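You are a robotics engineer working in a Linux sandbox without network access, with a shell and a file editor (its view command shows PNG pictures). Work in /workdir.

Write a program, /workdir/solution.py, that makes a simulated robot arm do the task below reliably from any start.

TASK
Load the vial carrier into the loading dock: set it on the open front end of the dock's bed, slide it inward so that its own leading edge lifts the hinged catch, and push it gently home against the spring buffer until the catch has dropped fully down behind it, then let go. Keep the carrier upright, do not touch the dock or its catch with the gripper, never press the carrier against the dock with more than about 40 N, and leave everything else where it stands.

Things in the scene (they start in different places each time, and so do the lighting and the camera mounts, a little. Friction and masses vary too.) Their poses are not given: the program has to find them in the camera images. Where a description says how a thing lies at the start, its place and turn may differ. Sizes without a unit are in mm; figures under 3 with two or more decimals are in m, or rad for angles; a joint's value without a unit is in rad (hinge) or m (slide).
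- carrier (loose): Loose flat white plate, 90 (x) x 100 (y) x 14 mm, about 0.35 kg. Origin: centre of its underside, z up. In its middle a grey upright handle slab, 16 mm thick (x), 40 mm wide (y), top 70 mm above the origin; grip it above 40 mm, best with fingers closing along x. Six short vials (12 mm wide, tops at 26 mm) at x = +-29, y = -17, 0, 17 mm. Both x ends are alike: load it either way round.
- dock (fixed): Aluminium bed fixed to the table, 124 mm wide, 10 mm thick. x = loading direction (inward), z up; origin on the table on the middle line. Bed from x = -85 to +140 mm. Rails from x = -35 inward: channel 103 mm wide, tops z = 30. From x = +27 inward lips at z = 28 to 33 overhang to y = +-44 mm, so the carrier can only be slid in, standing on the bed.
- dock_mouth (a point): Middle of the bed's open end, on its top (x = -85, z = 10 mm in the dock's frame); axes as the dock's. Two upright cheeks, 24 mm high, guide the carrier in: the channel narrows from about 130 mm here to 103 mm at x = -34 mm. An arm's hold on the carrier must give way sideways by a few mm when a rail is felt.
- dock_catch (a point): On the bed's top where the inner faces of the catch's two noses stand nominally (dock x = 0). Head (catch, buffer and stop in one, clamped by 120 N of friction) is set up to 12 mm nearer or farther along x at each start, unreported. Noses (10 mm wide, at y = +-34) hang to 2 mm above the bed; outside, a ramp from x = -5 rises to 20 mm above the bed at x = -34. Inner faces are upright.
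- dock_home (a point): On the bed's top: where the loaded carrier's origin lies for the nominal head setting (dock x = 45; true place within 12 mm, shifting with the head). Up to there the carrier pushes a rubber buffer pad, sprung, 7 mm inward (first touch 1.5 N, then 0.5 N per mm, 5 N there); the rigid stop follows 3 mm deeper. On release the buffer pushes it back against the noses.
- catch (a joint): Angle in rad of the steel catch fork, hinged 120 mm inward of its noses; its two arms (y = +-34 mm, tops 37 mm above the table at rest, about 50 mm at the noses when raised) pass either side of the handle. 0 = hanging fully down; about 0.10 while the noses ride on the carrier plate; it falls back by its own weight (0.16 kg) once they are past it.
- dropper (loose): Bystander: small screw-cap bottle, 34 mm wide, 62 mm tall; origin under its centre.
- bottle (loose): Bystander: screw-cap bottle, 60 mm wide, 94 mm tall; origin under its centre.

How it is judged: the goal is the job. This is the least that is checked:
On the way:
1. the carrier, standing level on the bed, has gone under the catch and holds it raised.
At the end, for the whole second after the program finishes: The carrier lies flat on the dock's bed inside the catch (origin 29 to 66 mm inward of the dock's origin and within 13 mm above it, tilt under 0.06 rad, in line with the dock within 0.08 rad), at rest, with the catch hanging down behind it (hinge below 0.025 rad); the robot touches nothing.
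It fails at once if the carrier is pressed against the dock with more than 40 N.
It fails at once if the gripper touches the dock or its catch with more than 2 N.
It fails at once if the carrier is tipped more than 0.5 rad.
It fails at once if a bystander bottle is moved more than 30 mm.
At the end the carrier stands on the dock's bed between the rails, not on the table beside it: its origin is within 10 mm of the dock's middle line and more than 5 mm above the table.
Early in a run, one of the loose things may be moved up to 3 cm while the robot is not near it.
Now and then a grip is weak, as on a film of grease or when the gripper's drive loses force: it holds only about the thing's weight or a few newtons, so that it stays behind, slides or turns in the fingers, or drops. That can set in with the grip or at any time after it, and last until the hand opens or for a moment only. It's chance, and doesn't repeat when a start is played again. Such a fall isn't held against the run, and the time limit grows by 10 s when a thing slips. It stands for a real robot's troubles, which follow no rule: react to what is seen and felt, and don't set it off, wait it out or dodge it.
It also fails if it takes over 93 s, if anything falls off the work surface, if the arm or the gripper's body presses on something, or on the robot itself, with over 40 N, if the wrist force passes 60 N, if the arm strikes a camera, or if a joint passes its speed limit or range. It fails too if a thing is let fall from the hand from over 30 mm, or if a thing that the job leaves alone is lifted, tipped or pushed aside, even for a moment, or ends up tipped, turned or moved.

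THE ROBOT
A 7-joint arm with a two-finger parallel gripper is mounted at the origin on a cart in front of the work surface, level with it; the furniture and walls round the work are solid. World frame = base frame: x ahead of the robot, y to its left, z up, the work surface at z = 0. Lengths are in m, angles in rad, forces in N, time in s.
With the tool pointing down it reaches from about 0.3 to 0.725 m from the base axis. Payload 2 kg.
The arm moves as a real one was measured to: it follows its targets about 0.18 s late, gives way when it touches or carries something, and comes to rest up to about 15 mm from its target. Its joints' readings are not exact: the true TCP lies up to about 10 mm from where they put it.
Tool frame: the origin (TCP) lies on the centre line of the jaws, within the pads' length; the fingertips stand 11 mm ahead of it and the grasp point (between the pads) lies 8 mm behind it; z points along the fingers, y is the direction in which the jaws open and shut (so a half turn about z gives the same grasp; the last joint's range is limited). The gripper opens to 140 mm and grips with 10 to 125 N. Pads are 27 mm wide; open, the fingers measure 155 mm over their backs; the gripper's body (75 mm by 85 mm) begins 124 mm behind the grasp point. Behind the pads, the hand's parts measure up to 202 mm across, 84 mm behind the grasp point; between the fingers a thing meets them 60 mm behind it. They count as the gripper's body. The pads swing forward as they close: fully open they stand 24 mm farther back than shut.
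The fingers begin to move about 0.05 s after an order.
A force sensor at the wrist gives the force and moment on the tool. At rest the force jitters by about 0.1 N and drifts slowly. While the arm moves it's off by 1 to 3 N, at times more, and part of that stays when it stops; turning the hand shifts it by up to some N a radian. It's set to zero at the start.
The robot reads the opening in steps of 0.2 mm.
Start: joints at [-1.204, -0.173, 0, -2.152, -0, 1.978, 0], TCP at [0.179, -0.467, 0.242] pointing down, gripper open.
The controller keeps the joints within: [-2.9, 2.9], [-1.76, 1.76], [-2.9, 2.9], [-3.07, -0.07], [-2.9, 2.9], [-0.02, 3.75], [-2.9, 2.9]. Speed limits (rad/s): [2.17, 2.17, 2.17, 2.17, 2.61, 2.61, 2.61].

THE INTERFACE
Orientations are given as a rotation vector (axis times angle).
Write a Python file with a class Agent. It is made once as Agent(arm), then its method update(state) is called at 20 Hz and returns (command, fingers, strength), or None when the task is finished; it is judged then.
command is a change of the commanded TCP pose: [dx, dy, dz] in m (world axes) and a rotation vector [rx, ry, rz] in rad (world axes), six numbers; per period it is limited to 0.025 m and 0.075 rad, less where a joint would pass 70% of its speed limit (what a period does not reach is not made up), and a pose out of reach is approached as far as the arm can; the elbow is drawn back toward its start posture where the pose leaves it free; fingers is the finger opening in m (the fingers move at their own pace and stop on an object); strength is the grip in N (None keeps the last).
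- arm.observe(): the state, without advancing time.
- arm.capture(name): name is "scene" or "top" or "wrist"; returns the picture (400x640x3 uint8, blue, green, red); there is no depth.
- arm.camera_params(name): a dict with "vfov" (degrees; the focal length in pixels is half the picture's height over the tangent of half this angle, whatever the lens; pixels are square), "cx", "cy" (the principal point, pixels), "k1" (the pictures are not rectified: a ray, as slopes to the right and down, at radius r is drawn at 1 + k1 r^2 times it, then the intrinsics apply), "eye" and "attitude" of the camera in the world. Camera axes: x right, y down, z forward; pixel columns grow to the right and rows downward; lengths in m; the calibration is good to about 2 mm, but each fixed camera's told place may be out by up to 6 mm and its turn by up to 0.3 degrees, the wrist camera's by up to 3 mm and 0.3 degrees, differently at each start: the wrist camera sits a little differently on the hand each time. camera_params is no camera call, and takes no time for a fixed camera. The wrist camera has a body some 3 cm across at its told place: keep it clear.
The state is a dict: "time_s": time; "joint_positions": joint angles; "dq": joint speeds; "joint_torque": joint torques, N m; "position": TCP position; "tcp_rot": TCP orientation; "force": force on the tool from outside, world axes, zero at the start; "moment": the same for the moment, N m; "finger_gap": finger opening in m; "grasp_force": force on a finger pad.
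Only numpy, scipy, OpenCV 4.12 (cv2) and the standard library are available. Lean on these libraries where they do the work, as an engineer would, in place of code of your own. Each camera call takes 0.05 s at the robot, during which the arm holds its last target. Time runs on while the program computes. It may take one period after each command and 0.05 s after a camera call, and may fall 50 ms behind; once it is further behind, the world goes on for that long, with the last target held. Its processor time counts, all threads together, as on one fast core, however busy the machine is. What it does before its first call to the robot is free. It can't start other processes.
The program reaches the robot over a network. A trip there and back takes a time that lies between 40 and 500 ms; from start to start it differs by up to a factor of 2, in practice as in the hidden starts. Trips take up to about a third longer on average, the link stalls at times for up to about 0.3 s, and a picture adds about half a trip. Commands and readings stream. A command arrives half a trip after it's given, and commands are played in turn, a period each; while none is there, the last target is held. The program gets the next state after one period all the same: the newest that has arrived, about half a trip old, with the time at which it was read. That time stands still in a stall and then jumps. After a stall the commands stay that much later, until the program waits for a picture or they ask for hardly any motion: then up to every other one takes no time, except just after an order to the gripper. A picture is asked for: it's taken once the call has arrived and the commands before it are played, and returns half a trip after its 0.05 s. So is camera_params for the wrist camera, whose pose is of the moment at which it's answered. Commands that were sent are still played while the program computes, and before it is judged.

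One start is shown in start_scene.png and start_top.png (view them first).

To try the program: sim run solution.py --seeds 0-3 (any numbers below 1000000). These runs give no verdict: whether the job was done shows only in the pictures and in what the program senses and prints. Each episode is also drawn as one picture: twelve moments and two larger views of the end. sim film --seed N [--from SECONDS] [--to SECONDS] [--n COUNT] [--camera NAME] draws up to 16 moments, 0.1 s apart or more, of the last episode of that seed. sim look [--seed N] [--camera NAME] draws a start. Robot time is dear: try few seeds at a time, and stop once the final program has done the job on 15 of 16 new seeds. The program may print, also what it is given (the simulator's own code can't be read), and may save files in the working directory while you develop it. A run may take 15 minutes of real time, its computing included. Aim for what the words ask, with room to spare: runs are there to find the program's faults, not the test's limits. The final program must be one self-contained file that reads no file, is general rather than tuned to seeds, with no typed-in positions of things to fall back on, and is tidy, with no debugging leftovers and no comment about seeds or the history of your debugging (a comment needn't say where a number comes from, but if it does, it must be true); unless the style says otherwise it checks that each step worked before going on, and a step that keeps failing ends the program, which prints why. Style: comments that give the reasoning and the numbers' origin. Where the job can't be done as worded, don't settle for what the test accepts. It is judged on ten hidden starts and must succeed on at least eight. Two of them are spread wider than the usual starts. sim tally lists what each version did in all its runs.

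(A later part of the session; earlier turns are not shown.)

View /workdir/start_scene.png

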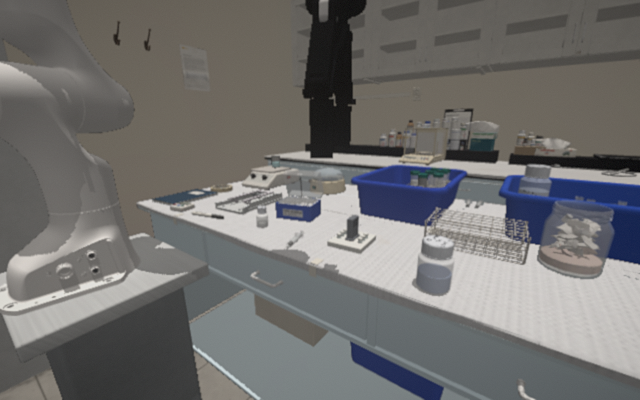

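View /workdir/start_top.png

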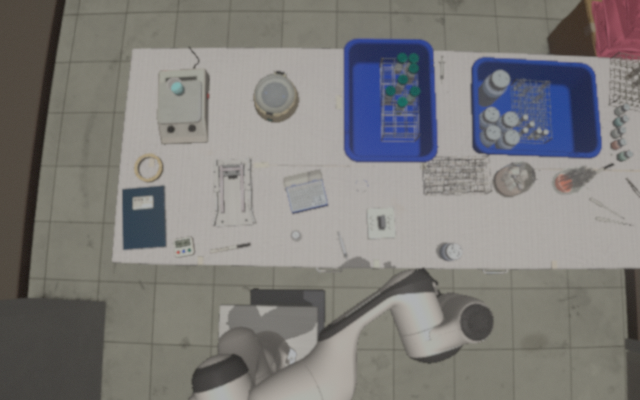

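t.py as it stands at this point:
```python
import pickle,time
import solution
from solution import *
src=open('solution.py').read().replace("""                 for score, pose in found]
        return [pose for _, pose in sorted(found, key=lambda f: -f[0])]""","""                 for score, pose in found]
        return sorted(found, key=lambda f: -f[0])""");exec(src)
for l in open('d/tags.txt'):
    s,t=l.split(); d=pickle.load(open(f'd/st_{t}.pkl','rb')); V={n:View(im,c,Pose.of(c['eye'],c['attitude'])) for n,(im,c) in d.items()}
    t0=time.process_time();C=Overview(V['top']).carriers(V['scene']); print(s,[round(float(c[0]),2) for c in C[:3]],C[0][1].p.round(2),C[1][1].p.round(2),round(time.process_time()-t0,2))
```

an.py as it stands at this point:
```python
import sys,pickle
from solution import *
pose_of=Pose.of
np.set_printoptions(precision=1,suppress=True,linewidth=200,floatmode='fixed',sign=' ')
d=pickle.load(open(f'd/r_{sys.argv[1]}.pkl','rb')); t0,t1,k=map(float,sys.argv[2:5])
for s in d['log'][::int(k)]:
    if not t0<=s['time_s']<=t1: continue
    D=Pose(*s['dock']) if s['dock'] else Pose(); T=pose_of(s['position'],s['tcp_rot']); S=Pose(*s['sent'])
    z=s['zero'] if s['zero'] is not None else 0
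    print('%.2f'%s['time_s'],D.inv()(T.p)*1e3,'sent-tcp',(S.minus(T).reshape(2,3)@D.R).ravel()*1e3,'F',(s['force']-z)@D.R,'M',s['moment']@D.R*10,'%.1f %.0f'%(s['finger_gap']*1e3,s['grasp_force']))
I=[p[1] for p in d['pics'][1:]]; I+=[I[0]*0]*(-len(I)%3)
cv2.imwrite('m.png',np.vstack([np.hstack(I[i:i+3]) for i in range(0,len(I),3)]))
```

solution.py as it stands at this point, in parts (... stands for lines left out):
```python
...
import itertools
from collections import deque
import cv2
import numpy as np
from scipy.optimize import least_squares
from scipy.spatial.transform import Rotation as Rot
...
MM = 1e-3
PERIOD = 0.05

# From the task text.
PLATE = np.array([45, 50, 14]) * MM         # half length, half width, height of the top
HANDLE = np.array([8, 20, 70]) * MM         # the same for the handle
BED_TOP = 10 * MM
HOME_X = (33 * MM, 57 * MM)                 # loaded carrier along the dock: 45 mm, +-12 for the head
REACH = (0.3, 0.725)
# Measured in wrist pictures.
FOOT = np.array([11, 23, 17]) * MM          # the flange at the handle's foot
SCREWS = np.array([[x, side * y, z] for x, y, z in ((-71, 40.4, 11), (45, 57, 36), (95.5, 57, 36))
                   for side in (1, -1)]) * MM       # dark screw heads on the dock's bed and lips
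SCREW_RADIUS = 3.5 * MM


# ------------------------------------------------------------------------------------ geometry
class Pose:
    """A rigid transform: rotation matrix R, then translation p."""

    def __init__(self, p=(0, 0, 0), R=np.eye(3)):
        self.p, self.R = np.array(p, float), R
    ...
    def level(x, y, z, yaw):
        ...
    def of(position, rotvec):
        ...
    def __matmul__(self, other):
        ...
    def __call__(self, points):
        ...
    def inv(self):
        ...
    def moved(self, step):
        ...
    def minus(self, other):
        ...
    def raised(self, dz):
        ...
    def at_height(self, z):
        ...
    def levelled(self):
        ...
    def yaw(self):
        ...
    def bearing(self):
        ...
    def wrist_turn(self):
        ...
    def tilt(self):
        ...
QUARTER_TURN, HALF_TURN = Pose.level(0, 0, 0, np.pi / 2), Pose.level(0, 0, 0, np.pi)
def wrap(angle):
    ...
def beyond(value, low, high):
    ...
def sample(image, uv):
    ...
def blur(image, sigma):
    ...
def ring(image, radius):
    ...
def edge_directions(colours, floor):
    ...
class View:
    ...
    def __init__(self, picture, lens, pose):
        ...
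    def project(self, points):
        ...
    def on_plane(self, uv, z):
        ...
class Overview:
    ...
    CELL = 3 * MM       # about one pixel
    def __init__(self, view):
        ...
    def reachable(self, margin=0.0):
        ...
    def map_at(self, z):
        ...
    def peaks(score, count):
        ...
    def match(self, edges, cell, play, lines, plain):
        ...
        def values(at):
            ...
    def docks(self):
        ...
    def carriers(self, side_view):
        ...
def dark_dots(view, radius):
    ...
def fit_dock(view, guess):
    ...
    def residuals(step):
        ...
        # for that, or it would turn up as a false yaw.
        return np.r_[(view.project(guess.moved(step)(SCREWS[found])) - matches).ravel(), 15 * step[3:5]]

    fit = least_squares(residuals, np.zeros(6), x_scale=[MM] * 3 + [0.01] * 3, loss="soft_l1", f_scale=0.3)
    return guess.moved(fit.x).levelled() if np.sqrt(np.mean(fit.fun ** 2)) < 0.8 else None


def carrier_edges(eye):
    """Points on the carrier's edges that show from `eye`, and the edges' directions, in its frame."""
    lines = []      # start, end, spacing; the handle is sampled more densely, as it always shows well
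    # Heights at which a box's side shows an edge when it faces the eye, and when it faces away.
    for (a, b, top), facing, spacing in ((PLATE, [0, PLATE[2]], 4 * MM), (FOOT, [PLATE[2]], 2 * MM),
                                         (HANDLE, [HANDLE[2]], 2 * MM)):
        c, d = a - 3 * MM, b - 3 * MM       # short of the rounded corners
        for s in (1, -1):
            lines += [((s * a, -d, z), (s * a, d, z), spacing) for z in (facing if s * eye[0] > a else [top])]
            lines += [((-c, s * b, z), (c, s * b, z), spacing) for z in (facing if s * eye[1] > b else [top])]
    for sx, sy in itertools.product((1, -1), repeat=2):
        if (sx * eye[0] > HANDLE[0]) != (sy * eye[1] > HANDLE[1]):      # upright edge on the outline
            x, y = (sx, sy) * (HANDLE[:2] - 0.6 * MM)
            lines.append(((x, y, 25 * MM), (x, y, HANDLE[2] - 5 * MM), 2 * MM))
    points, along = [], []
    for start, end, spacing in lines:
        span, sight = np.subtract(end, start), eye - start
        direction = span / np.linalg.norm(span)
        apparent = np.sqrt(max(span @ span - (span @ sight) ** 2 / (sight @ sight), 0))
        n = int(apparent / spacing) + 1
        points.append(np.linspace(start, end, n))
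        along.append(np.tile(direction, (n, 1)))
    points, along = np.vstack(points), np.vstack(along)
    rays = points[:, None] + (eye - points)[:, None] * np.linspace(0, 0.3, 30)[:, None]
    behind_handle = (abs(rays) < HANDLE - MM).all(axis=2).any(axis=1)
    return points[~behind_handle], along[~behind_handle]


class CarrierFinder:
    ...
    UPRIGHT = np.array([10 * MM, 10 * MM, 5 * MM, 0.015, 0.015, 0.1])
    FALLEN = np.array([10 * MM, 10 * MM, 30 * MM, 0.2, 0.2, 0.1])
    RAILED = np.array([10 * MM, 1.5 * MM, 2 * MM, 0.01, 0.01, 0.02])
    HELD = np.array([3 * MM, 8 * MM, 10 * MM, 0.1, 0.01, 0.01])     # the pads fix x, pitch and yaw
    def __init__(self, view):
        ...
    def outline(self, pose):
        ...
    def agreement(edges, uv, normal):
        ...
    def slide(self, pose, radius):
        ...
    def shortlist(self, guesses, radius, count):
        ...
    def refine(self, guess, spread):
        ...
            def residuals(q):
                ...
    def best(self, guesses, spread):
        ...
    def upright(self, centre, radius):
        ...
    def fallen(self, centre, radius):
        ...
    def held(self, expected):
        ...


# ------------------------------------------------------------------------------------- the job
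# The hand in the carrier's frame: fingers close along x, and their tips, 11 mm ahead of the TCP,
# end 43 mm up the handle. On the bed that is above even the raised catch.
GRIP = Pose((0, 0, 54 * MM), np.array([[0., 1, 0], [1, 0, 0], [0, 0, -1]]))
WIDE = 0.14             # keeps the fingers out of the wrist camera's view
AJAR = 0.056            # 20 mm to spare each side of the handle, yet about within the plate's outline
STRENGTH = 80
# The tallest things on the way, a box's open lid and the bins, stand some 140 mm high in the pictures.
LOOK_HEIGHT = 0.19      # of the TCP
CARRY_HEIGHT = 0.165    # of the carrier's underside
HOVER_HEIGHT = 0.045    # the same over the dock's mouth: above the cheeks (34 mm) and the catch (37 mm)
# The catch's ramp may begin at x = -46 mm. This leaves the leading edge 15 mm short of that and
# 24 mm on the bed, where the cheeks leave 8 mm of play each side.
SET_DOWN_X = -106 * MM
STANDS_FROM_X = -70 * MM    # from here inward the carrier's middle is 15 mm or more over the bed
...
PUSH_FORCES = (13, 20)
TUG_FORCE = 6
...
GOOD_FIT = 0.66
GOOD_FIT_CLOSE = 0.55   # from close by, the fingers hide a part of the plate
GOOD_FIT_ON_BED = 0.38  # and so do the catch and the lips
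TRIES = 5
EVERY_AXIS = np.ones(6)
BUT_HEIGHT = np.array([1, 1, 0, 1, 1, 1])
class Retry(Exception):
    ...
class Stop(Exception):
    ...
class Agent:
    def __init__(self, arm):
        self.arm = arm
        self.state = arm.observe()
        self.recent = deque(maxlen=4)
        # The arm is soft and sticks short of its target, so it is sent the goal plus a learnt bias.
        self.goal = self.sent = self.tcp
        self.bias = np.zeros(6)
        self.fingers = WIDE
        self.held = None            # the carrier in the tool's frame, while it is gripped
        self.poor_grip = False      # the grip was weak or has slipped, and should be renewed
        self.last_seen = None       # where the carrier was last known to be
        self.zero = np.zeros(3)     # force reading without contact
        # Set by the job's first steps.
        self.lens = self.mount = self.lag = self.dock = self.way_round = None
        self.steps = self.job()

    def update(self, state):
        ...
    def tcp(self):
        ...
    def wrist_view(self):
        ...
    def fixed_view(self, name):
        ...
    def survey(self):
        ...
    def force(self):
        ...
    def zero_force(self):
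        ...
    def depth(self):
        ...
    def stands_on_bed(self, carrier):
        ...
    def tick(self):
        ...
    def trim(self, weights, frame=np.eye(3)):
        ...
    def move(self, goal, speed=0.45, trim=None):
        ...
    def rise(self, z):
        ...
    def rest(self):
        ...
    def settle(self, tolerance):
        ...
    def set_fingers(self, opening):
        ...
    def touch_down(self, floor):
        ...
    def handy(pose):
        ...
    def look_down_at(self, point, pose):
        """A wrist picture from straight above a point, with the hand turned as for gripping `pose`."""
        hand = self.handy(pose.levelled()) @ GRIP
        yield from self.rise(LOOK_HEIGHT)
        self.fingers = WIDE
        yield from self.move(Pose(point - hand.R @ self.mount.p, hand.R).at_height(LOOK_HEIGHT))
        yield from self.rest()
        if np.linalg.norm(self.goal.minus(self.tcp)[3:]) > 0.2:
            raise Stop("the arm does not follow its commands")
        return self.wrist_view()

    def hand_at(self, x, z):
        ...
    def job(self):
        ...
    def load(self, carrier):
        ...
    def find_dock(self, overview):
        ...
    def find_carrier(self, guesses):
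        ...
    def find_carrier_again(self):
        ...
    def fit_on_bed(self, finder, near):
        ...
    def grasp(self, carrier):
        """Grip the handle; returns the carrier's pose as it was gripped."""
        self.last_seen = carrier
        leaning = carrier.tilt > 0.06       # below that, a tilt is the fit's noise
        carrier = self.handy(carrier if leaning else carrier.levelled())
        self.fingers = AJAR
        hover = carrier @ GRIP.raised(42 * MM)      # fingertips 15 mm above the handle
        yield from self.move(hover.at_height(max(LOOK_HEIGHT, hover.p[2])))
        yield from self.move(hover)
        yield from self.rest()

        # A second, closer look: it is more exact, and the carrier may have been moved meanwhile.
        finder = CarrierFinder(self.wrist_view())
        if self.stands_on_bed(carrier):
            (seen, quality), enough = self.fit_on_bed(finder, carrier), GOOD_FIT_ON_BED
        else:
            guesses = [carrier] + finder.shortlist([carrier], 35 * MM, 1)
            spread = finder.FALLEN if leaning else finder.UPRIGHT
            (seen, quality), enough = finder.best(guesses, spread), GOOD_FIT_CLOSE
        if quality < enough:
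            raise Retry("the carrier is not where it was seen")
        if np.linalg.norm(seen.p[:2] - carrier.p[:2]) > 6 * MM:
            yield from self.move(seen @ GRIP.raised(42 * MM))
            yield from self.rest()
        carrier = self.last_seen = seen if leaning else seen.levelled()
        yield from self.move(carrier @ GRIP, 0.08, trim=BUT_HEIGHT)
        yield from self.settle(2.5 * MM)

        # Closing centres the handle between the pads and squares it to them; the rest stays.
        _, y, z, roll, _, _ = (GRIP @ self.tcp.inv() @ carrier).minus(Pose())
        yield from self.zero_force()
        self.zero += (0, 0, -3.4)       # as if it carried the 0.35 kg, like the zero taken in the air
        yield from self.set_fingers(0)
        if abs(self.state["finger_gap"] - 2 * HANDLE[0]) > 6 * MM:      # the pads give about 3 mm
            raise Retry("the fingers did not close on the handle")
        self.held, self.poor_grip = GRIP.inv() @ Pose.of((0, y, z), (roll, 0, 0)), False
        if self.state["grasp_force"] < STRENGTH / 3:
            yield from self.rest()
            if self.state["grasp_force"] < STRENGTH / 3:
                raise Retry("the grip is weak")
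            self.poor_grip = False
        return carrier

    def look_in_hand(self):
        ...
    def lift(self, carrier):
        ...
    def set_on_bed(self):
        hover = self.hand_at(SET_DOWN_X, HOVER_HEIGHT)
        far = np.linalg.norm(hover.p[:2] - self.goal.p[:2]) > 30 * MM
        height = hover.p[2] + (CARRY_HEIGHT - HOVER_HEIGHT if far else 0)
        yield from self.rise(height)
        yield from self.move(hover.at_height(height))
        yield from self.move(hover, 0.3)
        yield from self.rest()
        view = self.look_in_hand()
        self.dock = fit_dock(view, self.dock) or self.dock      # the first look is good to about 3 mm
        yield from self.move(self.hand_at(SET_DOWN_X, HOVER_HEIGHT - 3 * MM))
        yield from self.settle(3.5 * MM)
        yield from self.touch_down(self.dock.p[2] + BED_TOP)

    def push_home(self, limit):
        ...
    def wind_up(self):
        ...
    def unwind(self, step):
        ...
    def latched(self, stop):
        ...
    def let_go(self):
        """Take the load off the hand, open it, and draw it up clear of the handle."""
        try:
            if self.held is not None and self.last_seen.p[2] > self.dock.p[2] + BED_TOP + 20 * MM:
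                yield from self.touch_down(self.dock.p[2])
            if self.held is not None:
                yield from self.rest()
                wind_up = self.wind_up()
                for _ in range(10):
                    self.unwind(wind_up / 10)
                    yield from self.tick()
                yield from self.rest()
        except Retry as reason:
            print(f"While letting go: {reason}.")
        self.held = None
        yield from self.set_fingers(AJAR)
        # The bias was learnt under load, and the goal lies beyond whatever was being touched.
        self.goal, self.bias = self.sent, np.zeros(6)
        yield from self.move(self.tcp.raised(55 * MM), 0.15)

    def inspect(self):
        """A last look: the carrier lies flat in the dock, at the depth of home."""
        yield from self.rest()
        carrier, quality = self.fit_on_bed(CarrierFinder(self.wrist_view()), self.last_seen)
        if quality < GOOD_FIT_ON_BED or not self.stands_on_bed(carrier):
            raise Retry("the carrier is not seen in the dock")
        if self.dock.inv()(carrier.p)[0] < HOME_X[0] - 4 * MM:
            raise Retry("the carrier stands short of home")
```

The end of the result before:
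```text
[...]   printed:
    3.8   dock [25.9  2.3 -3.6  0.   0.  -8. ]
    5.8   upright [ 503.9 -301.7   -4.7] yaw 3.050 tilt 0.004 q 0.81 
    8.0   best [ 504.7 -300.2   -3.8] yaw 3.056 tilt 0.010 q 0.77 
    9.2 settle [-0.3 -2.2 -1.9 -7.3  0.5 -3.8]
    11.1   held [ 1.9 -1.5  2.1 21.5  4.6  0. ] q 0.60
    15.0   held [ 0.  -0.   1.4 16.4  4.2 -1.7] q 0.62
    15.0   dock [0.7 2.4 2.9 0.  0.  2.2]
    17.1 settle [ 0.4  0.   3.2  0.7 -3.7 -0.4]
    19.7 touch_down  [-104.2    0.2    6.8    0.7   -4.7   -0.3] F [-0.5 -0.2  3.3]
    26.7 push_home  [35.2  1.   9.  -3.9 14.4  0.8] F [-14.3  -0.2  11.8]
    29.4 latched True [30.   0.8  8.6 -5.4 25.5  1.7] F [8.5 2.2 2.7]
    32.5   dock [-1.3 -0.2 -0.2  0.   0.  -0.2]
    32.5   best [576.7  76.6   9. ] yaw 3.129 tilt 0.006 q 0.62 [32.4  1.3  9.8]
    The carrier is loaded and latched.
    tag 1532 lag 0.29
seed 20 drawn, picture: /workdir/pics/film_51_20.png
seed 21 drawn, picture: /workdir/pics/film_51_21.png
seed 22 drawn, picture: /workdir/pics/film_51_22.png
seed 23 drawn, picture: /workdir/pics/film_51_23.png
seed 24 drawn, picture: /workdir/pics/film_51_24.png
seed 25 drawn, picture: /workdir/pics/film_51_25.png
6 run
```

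```bash
cd /workdir; python3 - <<'E'
import pickle,numpy as np
np.set_printoptions(precision=3,suppress=True,linewidth=200)
d=pickle.load(open('d/r_23372.pkl','rb'))
for s in d['log']:
    if 11.5<s['time_s']<15: print('%.2f'%s['time_s'],s['position'],s['goal'][0],s['force'].round(1),round(s['finger_gap'],4),round(s['grasp_force']))
E
sim film --seed 9 --from 12.2 --to 14.4 --n 12
```

```text
11.51 [ 0.557 -0.361  0.063] [ 0.556 -0.361  0.073] [ 0.2  0.9 -3.9] 0.0133 80
11.56 [ 0.557 -0.361  0.063] [ 0.556 -0.361  0.075] [ 0.3  1.  -4.5] 0.0133 80
11.86 [ 0.557 -0.361  0.063] [ 0.556 -0.361  0.078] [-0.   1.  -4.3] 0.0133 80
11.92 [ 0.557 -0.361  0.063] [ 0.556 -0.361  0.084] [-0.1  0.8 -4.5] 0.0133 80
11.97 [ 0.557 -0.361  0.063] [ 0.556 -0.361  0.092] [ 0.1  0.7 -4.4] 0.0133 80
12.02 [ 0.557 -0.361  0.063] [ 0.556 -0.361  0.101] [ 0.3  1.  -4.6] 0.0133 80
12.07 [ 0.557 -0.361  0.063] [ 0.556 -0.361  0.111] [ 0.   0.8 -5.3] 0.0133 80
12.12 [ 0.557 -0.361  0.064] [ 0.556 -0.361  0.122] [-0.1  2.  -6.4] 0.0133 80
12.17 [ 0.556 -0.361  0.066] [ 0.556 -0.361  0.134] [-0.3  1.1 -7.2] 0.0133 80
12.22 [ 0.556 -0.361  0.07 ] [ 0.556 -0.361  0.146] [ 0.3 -0.1 -7.1] 0.0133 80
12.27 [ 0.555 -0.36   0.076] [ 0.556 -0.361  0.158] [ 0.4  0.3 -6.2] 0.0133 80
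12.32 [ 0.555 -0.361  0.084] [ 0.556 -0.361  0.17 ] [-0.1  1.6 -6.2] 0.0133 80
12.37 [ 0.555 -0.361  0.094] [ 0.556 -0.361  0.181] [ 0.3  2.7 -5.8] 0.0133 80
12.42 [ 0.555 -0.361  0.106] [ 0.556 -0.361  0.191] [-1.3  2.5 -5.4] 0.0133 80
12.47 [ 0.555 -0.361  0.118] [ 0.556 -0.361  0.201] [-0.8  2.9 -4.9] 0.0133 80
12.52 [ 0.555 -0.361  0.132] [ 0.556 -0.361  0.208] [ 0.5  0.9 -5.7] 0.0133 80
12.57 [ 0.555 -0.361  0.145] [ 0.556 -0.361  0.214] [-0.4  1.1 -4. ] 0.0133 80
12.62 [ 0.554 -0.36   0.153] [ 0.556 -0.361  0.218] [  7.9  -1.2 -38.1] 0.0129 79
12.67 [ 0.55  -0.358  0.153] [ 0.556 -0.361  0.219] [  0.8   1.7 -17.4] 0.0129 83
12.72 [ 0.548 -0.356  0.154] [ 0.556 -0.359  0.219] [  4.   -1.3 -28.8] 0.0129 81
12.77 [ 0.546 -0.356  0.156] [ 0.555 -0.355  0.219] [  3.1  -1.  -27.7] 0.0129 82
12.82 [ 0.545 -0.356  0.16 ] [ 0.554 -0.349  0.219] [ -2.8   1.1 -10.6] 0.0129 85
12.87 [ 0.545 -0.356  0.169] [ 0.553 -0.34   0.219] [-3.7  0.9 -6.6] 0.0129 85
12.92 [ 0.545 -0.358  0.18 ] [ 0.551 -0.329  0.219] [-3.4  0.2 -3.7] 0.0129 85
12.97 [ 0.546 -0.359  0.19 ] [ 0.548 -0.316  0.219] [-0.2 -0.6 -2.7] 0.0129 85
13.02 [ 0.549 -0.359  0.2  ] [ 0.546 -0.301  0.219] [ 1.  -0.3 -1.8] 0.0129 85
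13.07 [ 0.551 -0.357  0.207] [ 0.543 -0.285  0.219] [-1.2  1.  -1.8] 0.0129 85
13.12 [ 0.554 -0.353  0.213] [ 0.539 -0.267  0.219] [-0.9 -1.5 -1.7] 0.0129 85
13.17 [ 0.555 -0.346  0.215] [ 0.536 -0.248  0.219] [-1.3 -3.5 -1.6] 0.0129 85
13.21 [ 0.555 -0.338  0.216] [ 0.533 -0.228  0.219] [-1.1 -4.2 -2.5] 0.0129 85
13.27 [ 0.555 -0.323  0.215] [ 0.529 -0.208  0.219] [ 0.4 -2.5 -2.6] 0.0129 85
13.32 [ 0.554 -0.308  0.214] [ 0.525 -0.187  0.219] [ 0.4 -2.8 -3.3] 0.0129 85
13.37 [ 0.553 -0.292  0.213] [ 0.521 -0.165  0.219] [-0.6 -2.  -4.2] 0.0129 85
13.42 [ 0.552 -0.273  0.212] [ 0.517 -0.144  0.219] [-1.1 -0.9 -4.8] 0.0129 85
13.47 [ 0.551 -0.253  0.212] [ 0.513 -0.122  0.219] [-0.4  0.2 -6.1] 0.0129 85
13.52 [ 0.549 -0.232  0.212] [ 0.51  -0.101  0.219] [ 1.9  0.4 -3.8] 0.0129 85
13.57 [ 0.546 -0.21   0.212] [ 0.506 -0.08   0.219] [ 0.8  0.7 -5.2] 0.0129 85
13.62 [ 0.543 -0.187  0.213] [ 0.502 -0.059  0.219] [ 1.9  0.7 -4.6] 0.0129 85
13.67 [ 0.539 -0.164  0.213] [ 0.499 -0.039  0.219] [ 0.9 -0.8 -4.6] 0.0129 85
13.72 [ 0.535 -0.141  0.214] [ 0.495 -0.021  0.219] [ 1.7  0.2 -2.8] 0.0129 85
13.77 [ 0.53  -0.118  0.215] [ 0.492 -0.003  0.219] [ 1.7  1.4 -4.6] 0.0129 85
13.81 [ 0.526 -0.099  0.215] [0.489 0.013 0.219] [ 0.8  0.8 -4.4] 0.0129 85
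13.87 [ 0.52  -0.073  0.215] [0.486 0.028 0.219] [-0.2  1.  -2.9] 0.0129 85
13.92 [ 0.515 -0.052  0.215] [0.484 0.041 0.219] [-0.7 -1.  -4.1] 0.0129 85
13.97 [ 0.51  -0.032  0.215] [0.482 0.052 0.219] [ 1.3  0.1 -3.6] 0.0129 85
14.02 [ 0.505 -0.013  0.215] [0.481 0.061 0.219] [-2.2  1.3 -2.3] 0.0129 85
14.07 [0.5   0.005 0.215] [0.479 0.068 0.219] [-1.5  2.2 -3.4] 0.0129 85
14.12 [0.496 0.02  0.214] [0.479 0.072 0.219] [-0.6  3.4 -3. ] 0.0129 85
14.17 [0.492 0.035 0.214] [0.478 0.073 0.219] [-1.9  0.2 -5.1] 0.0129 85
14.22 [0.488 0.047 0.213] [0.478 0.073 0.218] [-2.2  0.8 -3.8] 0.0129 85
14.27 [0.485 0.057 0.213] [0.478 0.073 0.214] [-2.   2.3 -5.1] 0.0129 85
14.32 [0.483 0.065 0.213] [0.478 0.073 0.208] [-1.1  2.5 -3.9] 0.0129 85
14.37 [0.481 0.07  0.213] [0.478 0.073 0.2  ] [-0.2  1.7 -4.5] 0.0129 85
14.42 [0.48  0.074 0.212] [0.478 0.073 0.191] [ 0.1  1.1 -4.2] 0.0129 85
14.47 [0.48  0.075 0.211] [0.478 0.073 0.181] [-0.6  0.3 -4.1] 0.0129 85
14.51 [0.48  0.076 0.21 ] [0.478 0.073 0.17 ] [ 0.3  0.3 -4. ] 0.0129 85
14.56 [0.48  0.075 0.207] [0.478 0.073 0.159] [ 1.1  0.4 -3.4] 0.0129 85
14.62 [0.48  0.074 0.203] [0.478 0.073 0.148] [ 0.5 -0.9 -3.1] 0.0129 85
14.67 [0.479 0.073 0.197] [0.478 0.073 0.137] [-0.5 -0.8 -2.6] 0.0129 85
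14.72 [0.479 0.073 0.19 ] [0.478 0.073 0.127] [-0.1 -1.2 -2.7] 0.0129 85
14.76 [0.478 0.073 0.182] [0.478 0.073 0.118] [-0.4 -1.2 -3.6] 0.0129 85
14.82 [0.478 0.073 0.17 ] [0.478 0.073 0.11 ] [-0.1 -2.2 -1.2] 0.0129 85
14.87 [0.477 0.073 0.159] [0.478 0.073 0.104] [ 0.8 -1.3 -2. ] 0.0129 85
14.92 [0.476 0.074 0.147] [0.478 0.073 0.1  ] [ 1.2 -0.5 -3.9] 0.0129 85
14.96 [0.476 0.075 0.138] [0.478 0.073 0.099] [ 0.8  0.1 -5.3] 0.0129 85
picture: /workdir/pics/part_1_9.png
```

```bash
cd /workdir; cat > t.py <<'E'
import pickle
from solution import *
out=[]
for t,i in (('23372',3),('23372',4),('1532',3),('7097',4)):
    d=pickle.load(open(f'd/r_{t}.pkl','rb')); out.append(d['pics'][i][1])
d=pickle.load(open('d/st_47359.pkl','rb')); im,c=d['scene']; v=View(im,c,Pose.of(c['eye'],c['attitude']))
k=6;x0,y0=260,140
o=cv2.warpAffine(im,np.array([[k,0,-x0*k],[0,k,-y0*k]],float),(1280,560),flags=cv2.INTER_CUBIC)
for p in ((.58,-.17),(.60,-.06),(.615,-.27)):
  for z in (0,.05,.1,.12,.14,.16):
    q=((v.project(np.array([*p,z]))-[x0,y0])*k).round().astype(int).tolist(); cv2.circle(o,q,2,(0,0,255),-1); cv2.putText(o,str(z),q,0,.4,(0,0,255))
cv2.imwrite('m.png',np.vstack([np.hstack(out[:2]),np.hstack(out[2:]),o]))
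for t in ('7097','23372','16286','1532'):
    d=pickle.load(open(f'd/r_{t}.pkl','rb')); F=np.array([s['force'] for s in d['log'] if 7<s['time_s']<11]); print(t,F.min(0).round(1),F.max(0).round(1))
E
python3 t.py
```

View /workdir/m.png

```text
7097 [-1.7 -0.5 -1.4] [1.2 4.9 2.3]
23372 [-1.5 -0.8 -3. ] [ 2.3  5.4 17.6]
16286 [-2.5 -2.  -5.4] [ 2.4 -0.1  1.8]
1532 [-8.3 -1.4 -4.5] [ 1.2  1.7 20.2]
```

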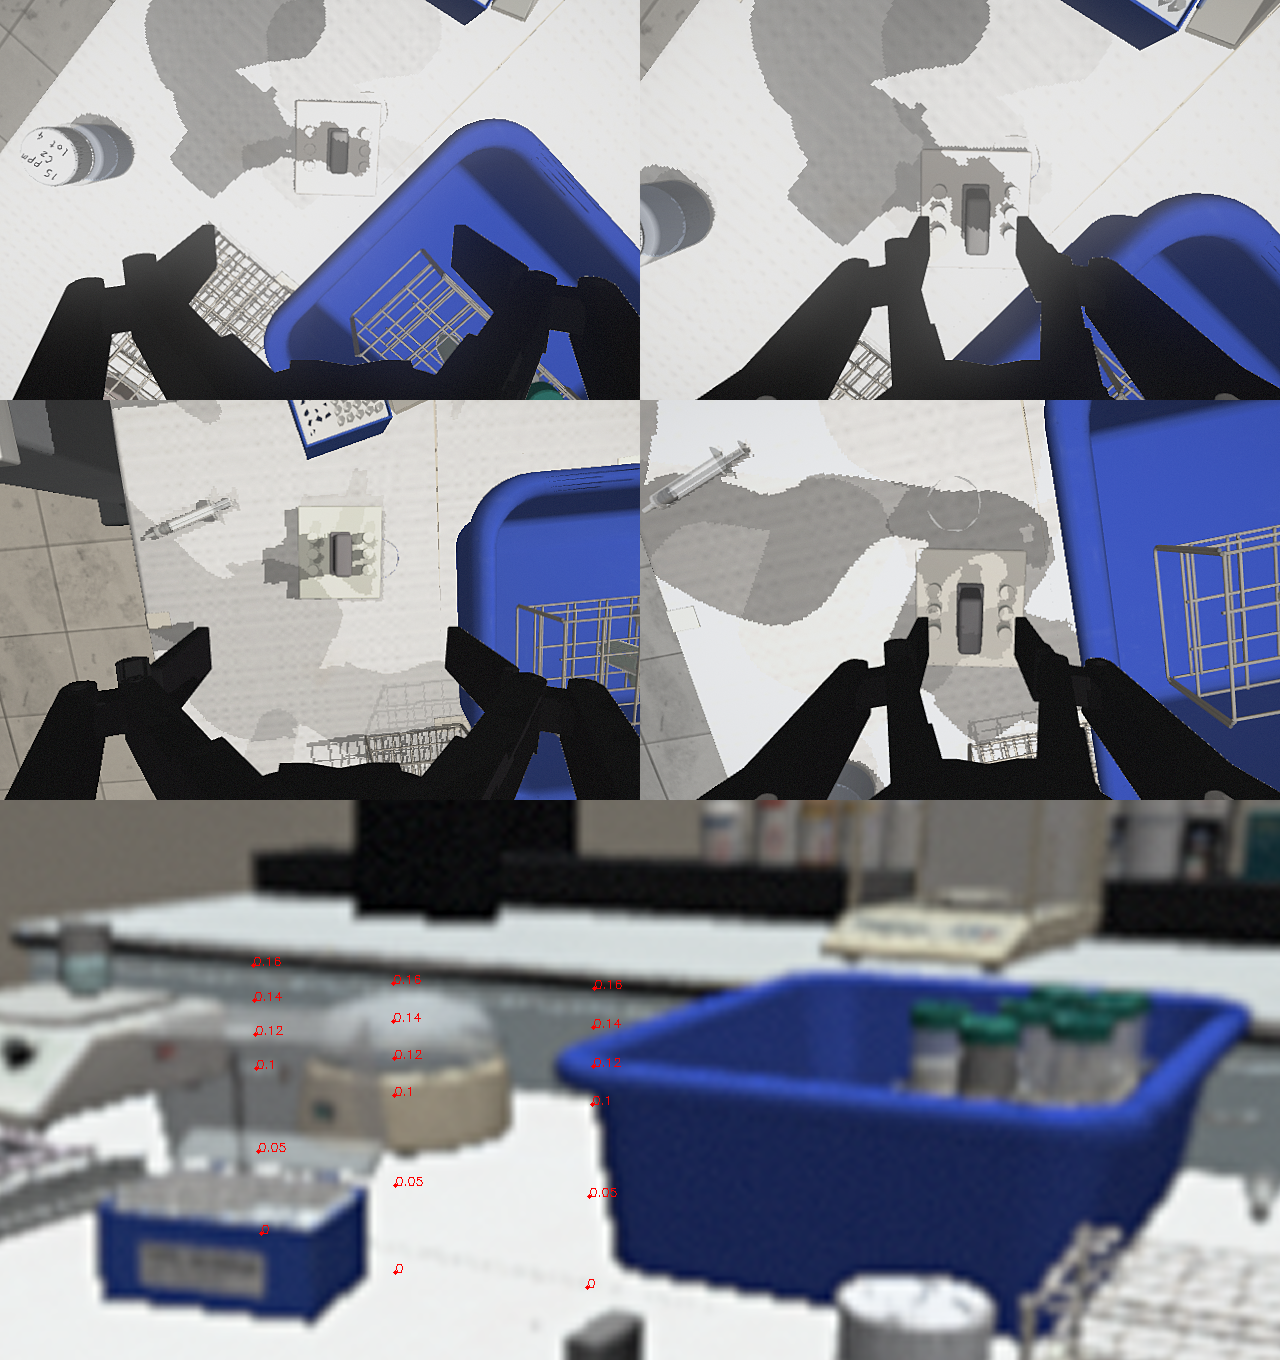

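```bash
cd /workdir; python3 an.py 1532 9.2 10.2 1 | cut -c1-200; python3 - <<'E'
s=open('solution.py').read()
def rep(a,b):
    global s
    assert s.count(a)==1,a
    s=s.replace(a,b)
rep('''def carrier_edges(eye):''','''def overhangs(view):
    """Places (x + iy) that a rim may overhang, from a picture taken straight above the carrier.
    The bins are known by their strong colour. All of it is taken to be at the rims' height,
    which can only make it seem nearer than it is."""
    tint = view.log[::3, ::3] - view.log[::3, ::3].mean(axis=2, keepdims=True)
    coloured = np.linalg.norm(tint - np.median(tint, axis=(0, 1)), axis=2) > 0.3
    coloured = cv2.morphologyEx(np.uint8(coloured), cv2.MORPH_OPEN, np.ones((3, 3)))
    return view.on_plane(3.0 * np.argwhere(coloured)[:, ::-1], RIM_HEIGHT)


def side_step(carrier, places):
    """The shortest level shift, up to about 50 mm, that takes the plate 12 mm clear of all places."""
    places = places - complex(*carrier.p[:2])
    places = places[abs(places) < 0.13]
    shifts = (np.arange(0, 51, 5)[:, None] * MM * np.exp(1j * np.arange(16) * np.pi / 8)).ravel()
    local = (places - shifts[:, None]) * np.exp(-1j * carrier.yaw)
    clearance = np.maximum(abs(local.real) - PLATE[0], abs(local.imag) - PLATE[1]).min(axis=1, initial=1)
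    shift = shifts[(abs(shifts) + 10 * np.maximum(12 * MM - clearance, 0)).argmin()]
    return np.array([shift.real, shift.imag, 0])


def carrier_edges(eye):''')
rep('''SCREW_RADIUS = 3.5 * MM
''','''SCREW_RADIUS = 3.5 * MM
RIM_HEIGHT = 0.125                          # the bins' rims, which overhang the table
''')
rep("# Measured in wrist pictures.","# Measured in the pictures.")
rep('''AJAR = 0.056            # 20 mm to spare each side of the handle, yet about within the plate's outline
''','''AJAR = 0.056            # shows the handle between the fingers
NARROW = 0.04           # 12 mm to spare each side of the handle; the hand is then little wider than the plate
''')
rep("stand some 140 mm high in the pictures.","stand up to 135 mm high in the pictures.")
rep('''        carrier = self.last_seen = seen if leaning else seen.levelled()
''','''        carrier = self.last_seen = seen if leaning else seen.levelled()
        self.fingers = NARROW
''')
rep('''        yield from self.set_fingers(AJAR)
''','''        yield from self.set_fingers(NARROW)
''')
rep('''        """A last look: the carrier lies flat in the dock, at the depth of home."""
''','''        """A last look: the carrier lies flat in the dock, at the depth of home."""
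        self.fingers = AJAR
''')
rep('''            raise Stop("the arm does not follow its commands")
        return self.wrist_view()
''','''            raise Stop("the arm does not follow its commands")
        self.view_from_above = self.wrist_view()
        return self.view_from_above
''')
rep("self.lens = self.mount = self.lag = self.dock = self.way_round = None","self.lens = self.mount = self.lag = self.dock = self.way_round = self.view_from_above = None")
rep('''        hover = self.hand_at(SET_DOWN_X, HOVER_HEIGHT)
        far = np.linalg.norm(hover.p[:2] - self.goal.p[:2]) > 30 * MM
        height = hover.p[2] + (CARRY_HEIGHT - HOVER_HEIGHT if far else 0)
        yield from self.rise(height)
''','''        hover = self.hand_at(SET_DOWN_X, HOVER_HEIGHT)
        height = hover.p[2]
        if np.linalg.norm(hover.p[:2] - self.goal.p[:2]) > 30 * MM:     # not just picked off the mouth
            height += CARRY_HEIGHT - HOVER_HEIGHT
            aside = side_step(self.last_seen, overhangs(self.view_from_above))
            if aside.any():     # out from under a rim, while still well below it
                yield from self.move(Pose(self.goal.p + aside, self.goal.R).raised(40 * MM), 0.2)
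        yield from self.rise(height)
''')
open('solution.py','w').write(s)
E
cat > t.py <<'E'
import pickle,glob
from solution import *
for f in glob.glob('d/r_*.pkl'):
    d=pickle.load(open(f,'rb'))
    if d['pics'][1][0]!='scene': continue
    n,im,st=d['pics'][3]; v=View(im,d['lens'],Pose.of(st['position'],st['tcp_rot'])@Pose(*d['mount']))
    c,q=CarrierFinder(v).upright(v.pose.p*[1,1,0],.03); print(f,c.p.round(3),round(c.yaw,2),side_step(c,overhangs(v)).round(3))
E
OMP_NUM_THREADS=1 python3 t.py
```

```text
9.22 [ -36.9 -371.6   55.7] sent-tcp [ -1.7  -4.3  -1.9 -22.6   1.7 -10.6] F [ 0.1  0.4  0.8] M [-0.1 -0.8  0.0] 56.0 0
9.27 [ -36.8 -371.7   55.7] sent-tcp [ -1.8  -4.3  -2.0 -22.3   1.9 -10.5] F [-0.0  0.2  0.2] M [-0.0 -0.6 -0.1] 56.0 0
9.32 [ -36.8 -371.8   55.7] sent-tcp [ -1.8  -4.2  -2.0 -22.1   2.0 -10.5] F [ 0.2  0.6  0.2] M [-0.1 -0.7 -0.1] 56.0 0
9.37 [ -36.8 -371.8   55.7] sent-tcp [ -1.8  -4.1  -2.0 -22.0   2.0 -10.5] F [-0.2  0.4  0.7] M [ 0.0 -0.7 -0.2] 56.0 0
9.42 [ -36.8 -371.9   55.7] sent-tcp [ -1.8  -4.1  -2.0 -21.8   2.0 -10.5] F [-0.3  0.0  3.5] M [-0.1 -0.7 -0.0] 56.0 0
9.47 [ -36.8 -371.9   55.7] sent-tcp [ -1.8  -4.0  -2.0 -21.7   1.9 -10.5] F [ 0.0  0.2  3.5] M [ 0.0 -0.6 -0.2] 56.0 0
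9.51 [ -36.8 -372.0   55.7] sent-tcp [ -1.8  -4.0  -2.0 -21.6   1.9 -10.5] F [-0.3 -0.0  3.5] M [ 0.1 -0.7  0.0] 56.0 0
9.57 [ -36.8 -372.0   55.7] sent-tcp [ -1.8  -4.0  -2.0 -21.4   1.8 -10.5] F [-0.0 -0.1  3.4] M [-0.1 -0.7 -0.1] 56.0 0
9.62 [ -36.8 -372.0   55.7] sent-tcp [ -1.8  -3.9  -2.0 -21.3   1.8 -10.5] F [-0.4 -0.2  3.3] M [-0.1 -0.7 -0.0] 50.1 0
9.66 [ -36.9 -372.0   55.7] sent-tcp [ -1.8  -3.9  -2.0 -21.2   1.7 -10.5] F [-0.2  0.1  3.3] M [-0.1 -0.8  0.0] 40.0 0
9.72 [ -36.9 -372.1   55.7] sent-tcp [ -1.7  -3.9  -2.0 -21.1   1.7 -10.5] F [-0.3 -0.0  3.3] M [ 0.0 -0.6 -0.1] 25.4 0
9.76 [ -36.3 -372.3   55.9] sent-tcp [ -2.3  -3.6  -2.2 -20.1   3.1 -10.6] F [-8.2  0.5 23.2] M [  3.6  29.2   1.2] 15.2 19
9.82 [ -36.1 -372.5   56.4] sent-tcp [ -2.5  -3.4  -2.6 -19.0   3.7 -10.9] F [-0.4 -0.2  0.3] M [-1.2 -0.9 -0.2] 13.3 80
9.87 [ -36.2 -372.5   56.2] sent-tcp [ -2.4  -3.4  -2.5 -19.1   3.4 -10.9] F [-0.4  0.4  4.1] M [ 1.5 -0.7 -0.2] 13.3 81
9.92 [ -36.2 -372.5   56.2] sent-tcp [ -2.4  -3.4  -2.5 -19.0   3.4 -10.9] F [-0.4  0.2  4.2] M [ 1.9 -0.2  0.0] 13.3 81
9.97 [ -36.2 -372.5   56.2] sent-tcp [ -2.4  -3.4  -1.3 -18.9   3.4 -10.9] F [-0.2  0.2  4.5] M [ 2.0 -0.1 -0.2] 13.3 81
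10.02 [ -36.2 -372.5   56.2] sent-tcp [ -2.4  -3.4   1.9 -18.9   3.3 -10.9] F [-0.2  0.4  4.9] M [ 2.1 -0.1 -0.3] 13.3 81
10.07 [ -36.2 -372.5   56.2] sent-tcp [ -2.4  -3.4   6.2 -18.8   3.3 -10.9] F [-0.4  0.5  4.7] M [ 2.1  0.1 -0.2] 13.3 81
10.12 [ -36.2 -372.5   56.2] sent-tcp [ -2.4  -3.4  10.9 -18.8   3.3 -11.0] F [-0.4  0.4  4.9] M [ 2.3  0.1 -0.1] 13.3 81
10.17 [ -36.2 -372.5   56.2] sent-tcp [ -2.4  -3.4  15.2 -18.7   3.2 -11.0] F [-0.3  0.3  4.9] M [ 2.3  0.1 -0.2] 13.3 81
d/r_7097.pkl [ 0.547 -0.4   -0.004] 2.91 [-0.015  0.     0.   ]
d/r_73184.pkl [ 0.533 -0.287 -0.003] 1.41 [0. 0. 0.]
d/r_68469.pkl [ 0.541 -0.345 -0.001] 2.36 [-0.025  0.     0.   ]
d/r_25159.pkl [ 0.507 -0.328 -0.003] 1.35 [0. 0. 0.]
d/r_23372.pkl [ 0.555 -0.362 -0.004] 0.72 [-0.03  0.    0.  ]
d/r_47637.pkl [ 0.449 -0.476 -0.002] 2.27 [0. 0. 0.]
d/r_16286.pkl [ 0.53  -0.319 -0.001] 0.14 [0. 0. 0.]
d/r_1532.pkl [ 0.504 -0.302 -0.005] -0.09 [0. 0. 0.]
```

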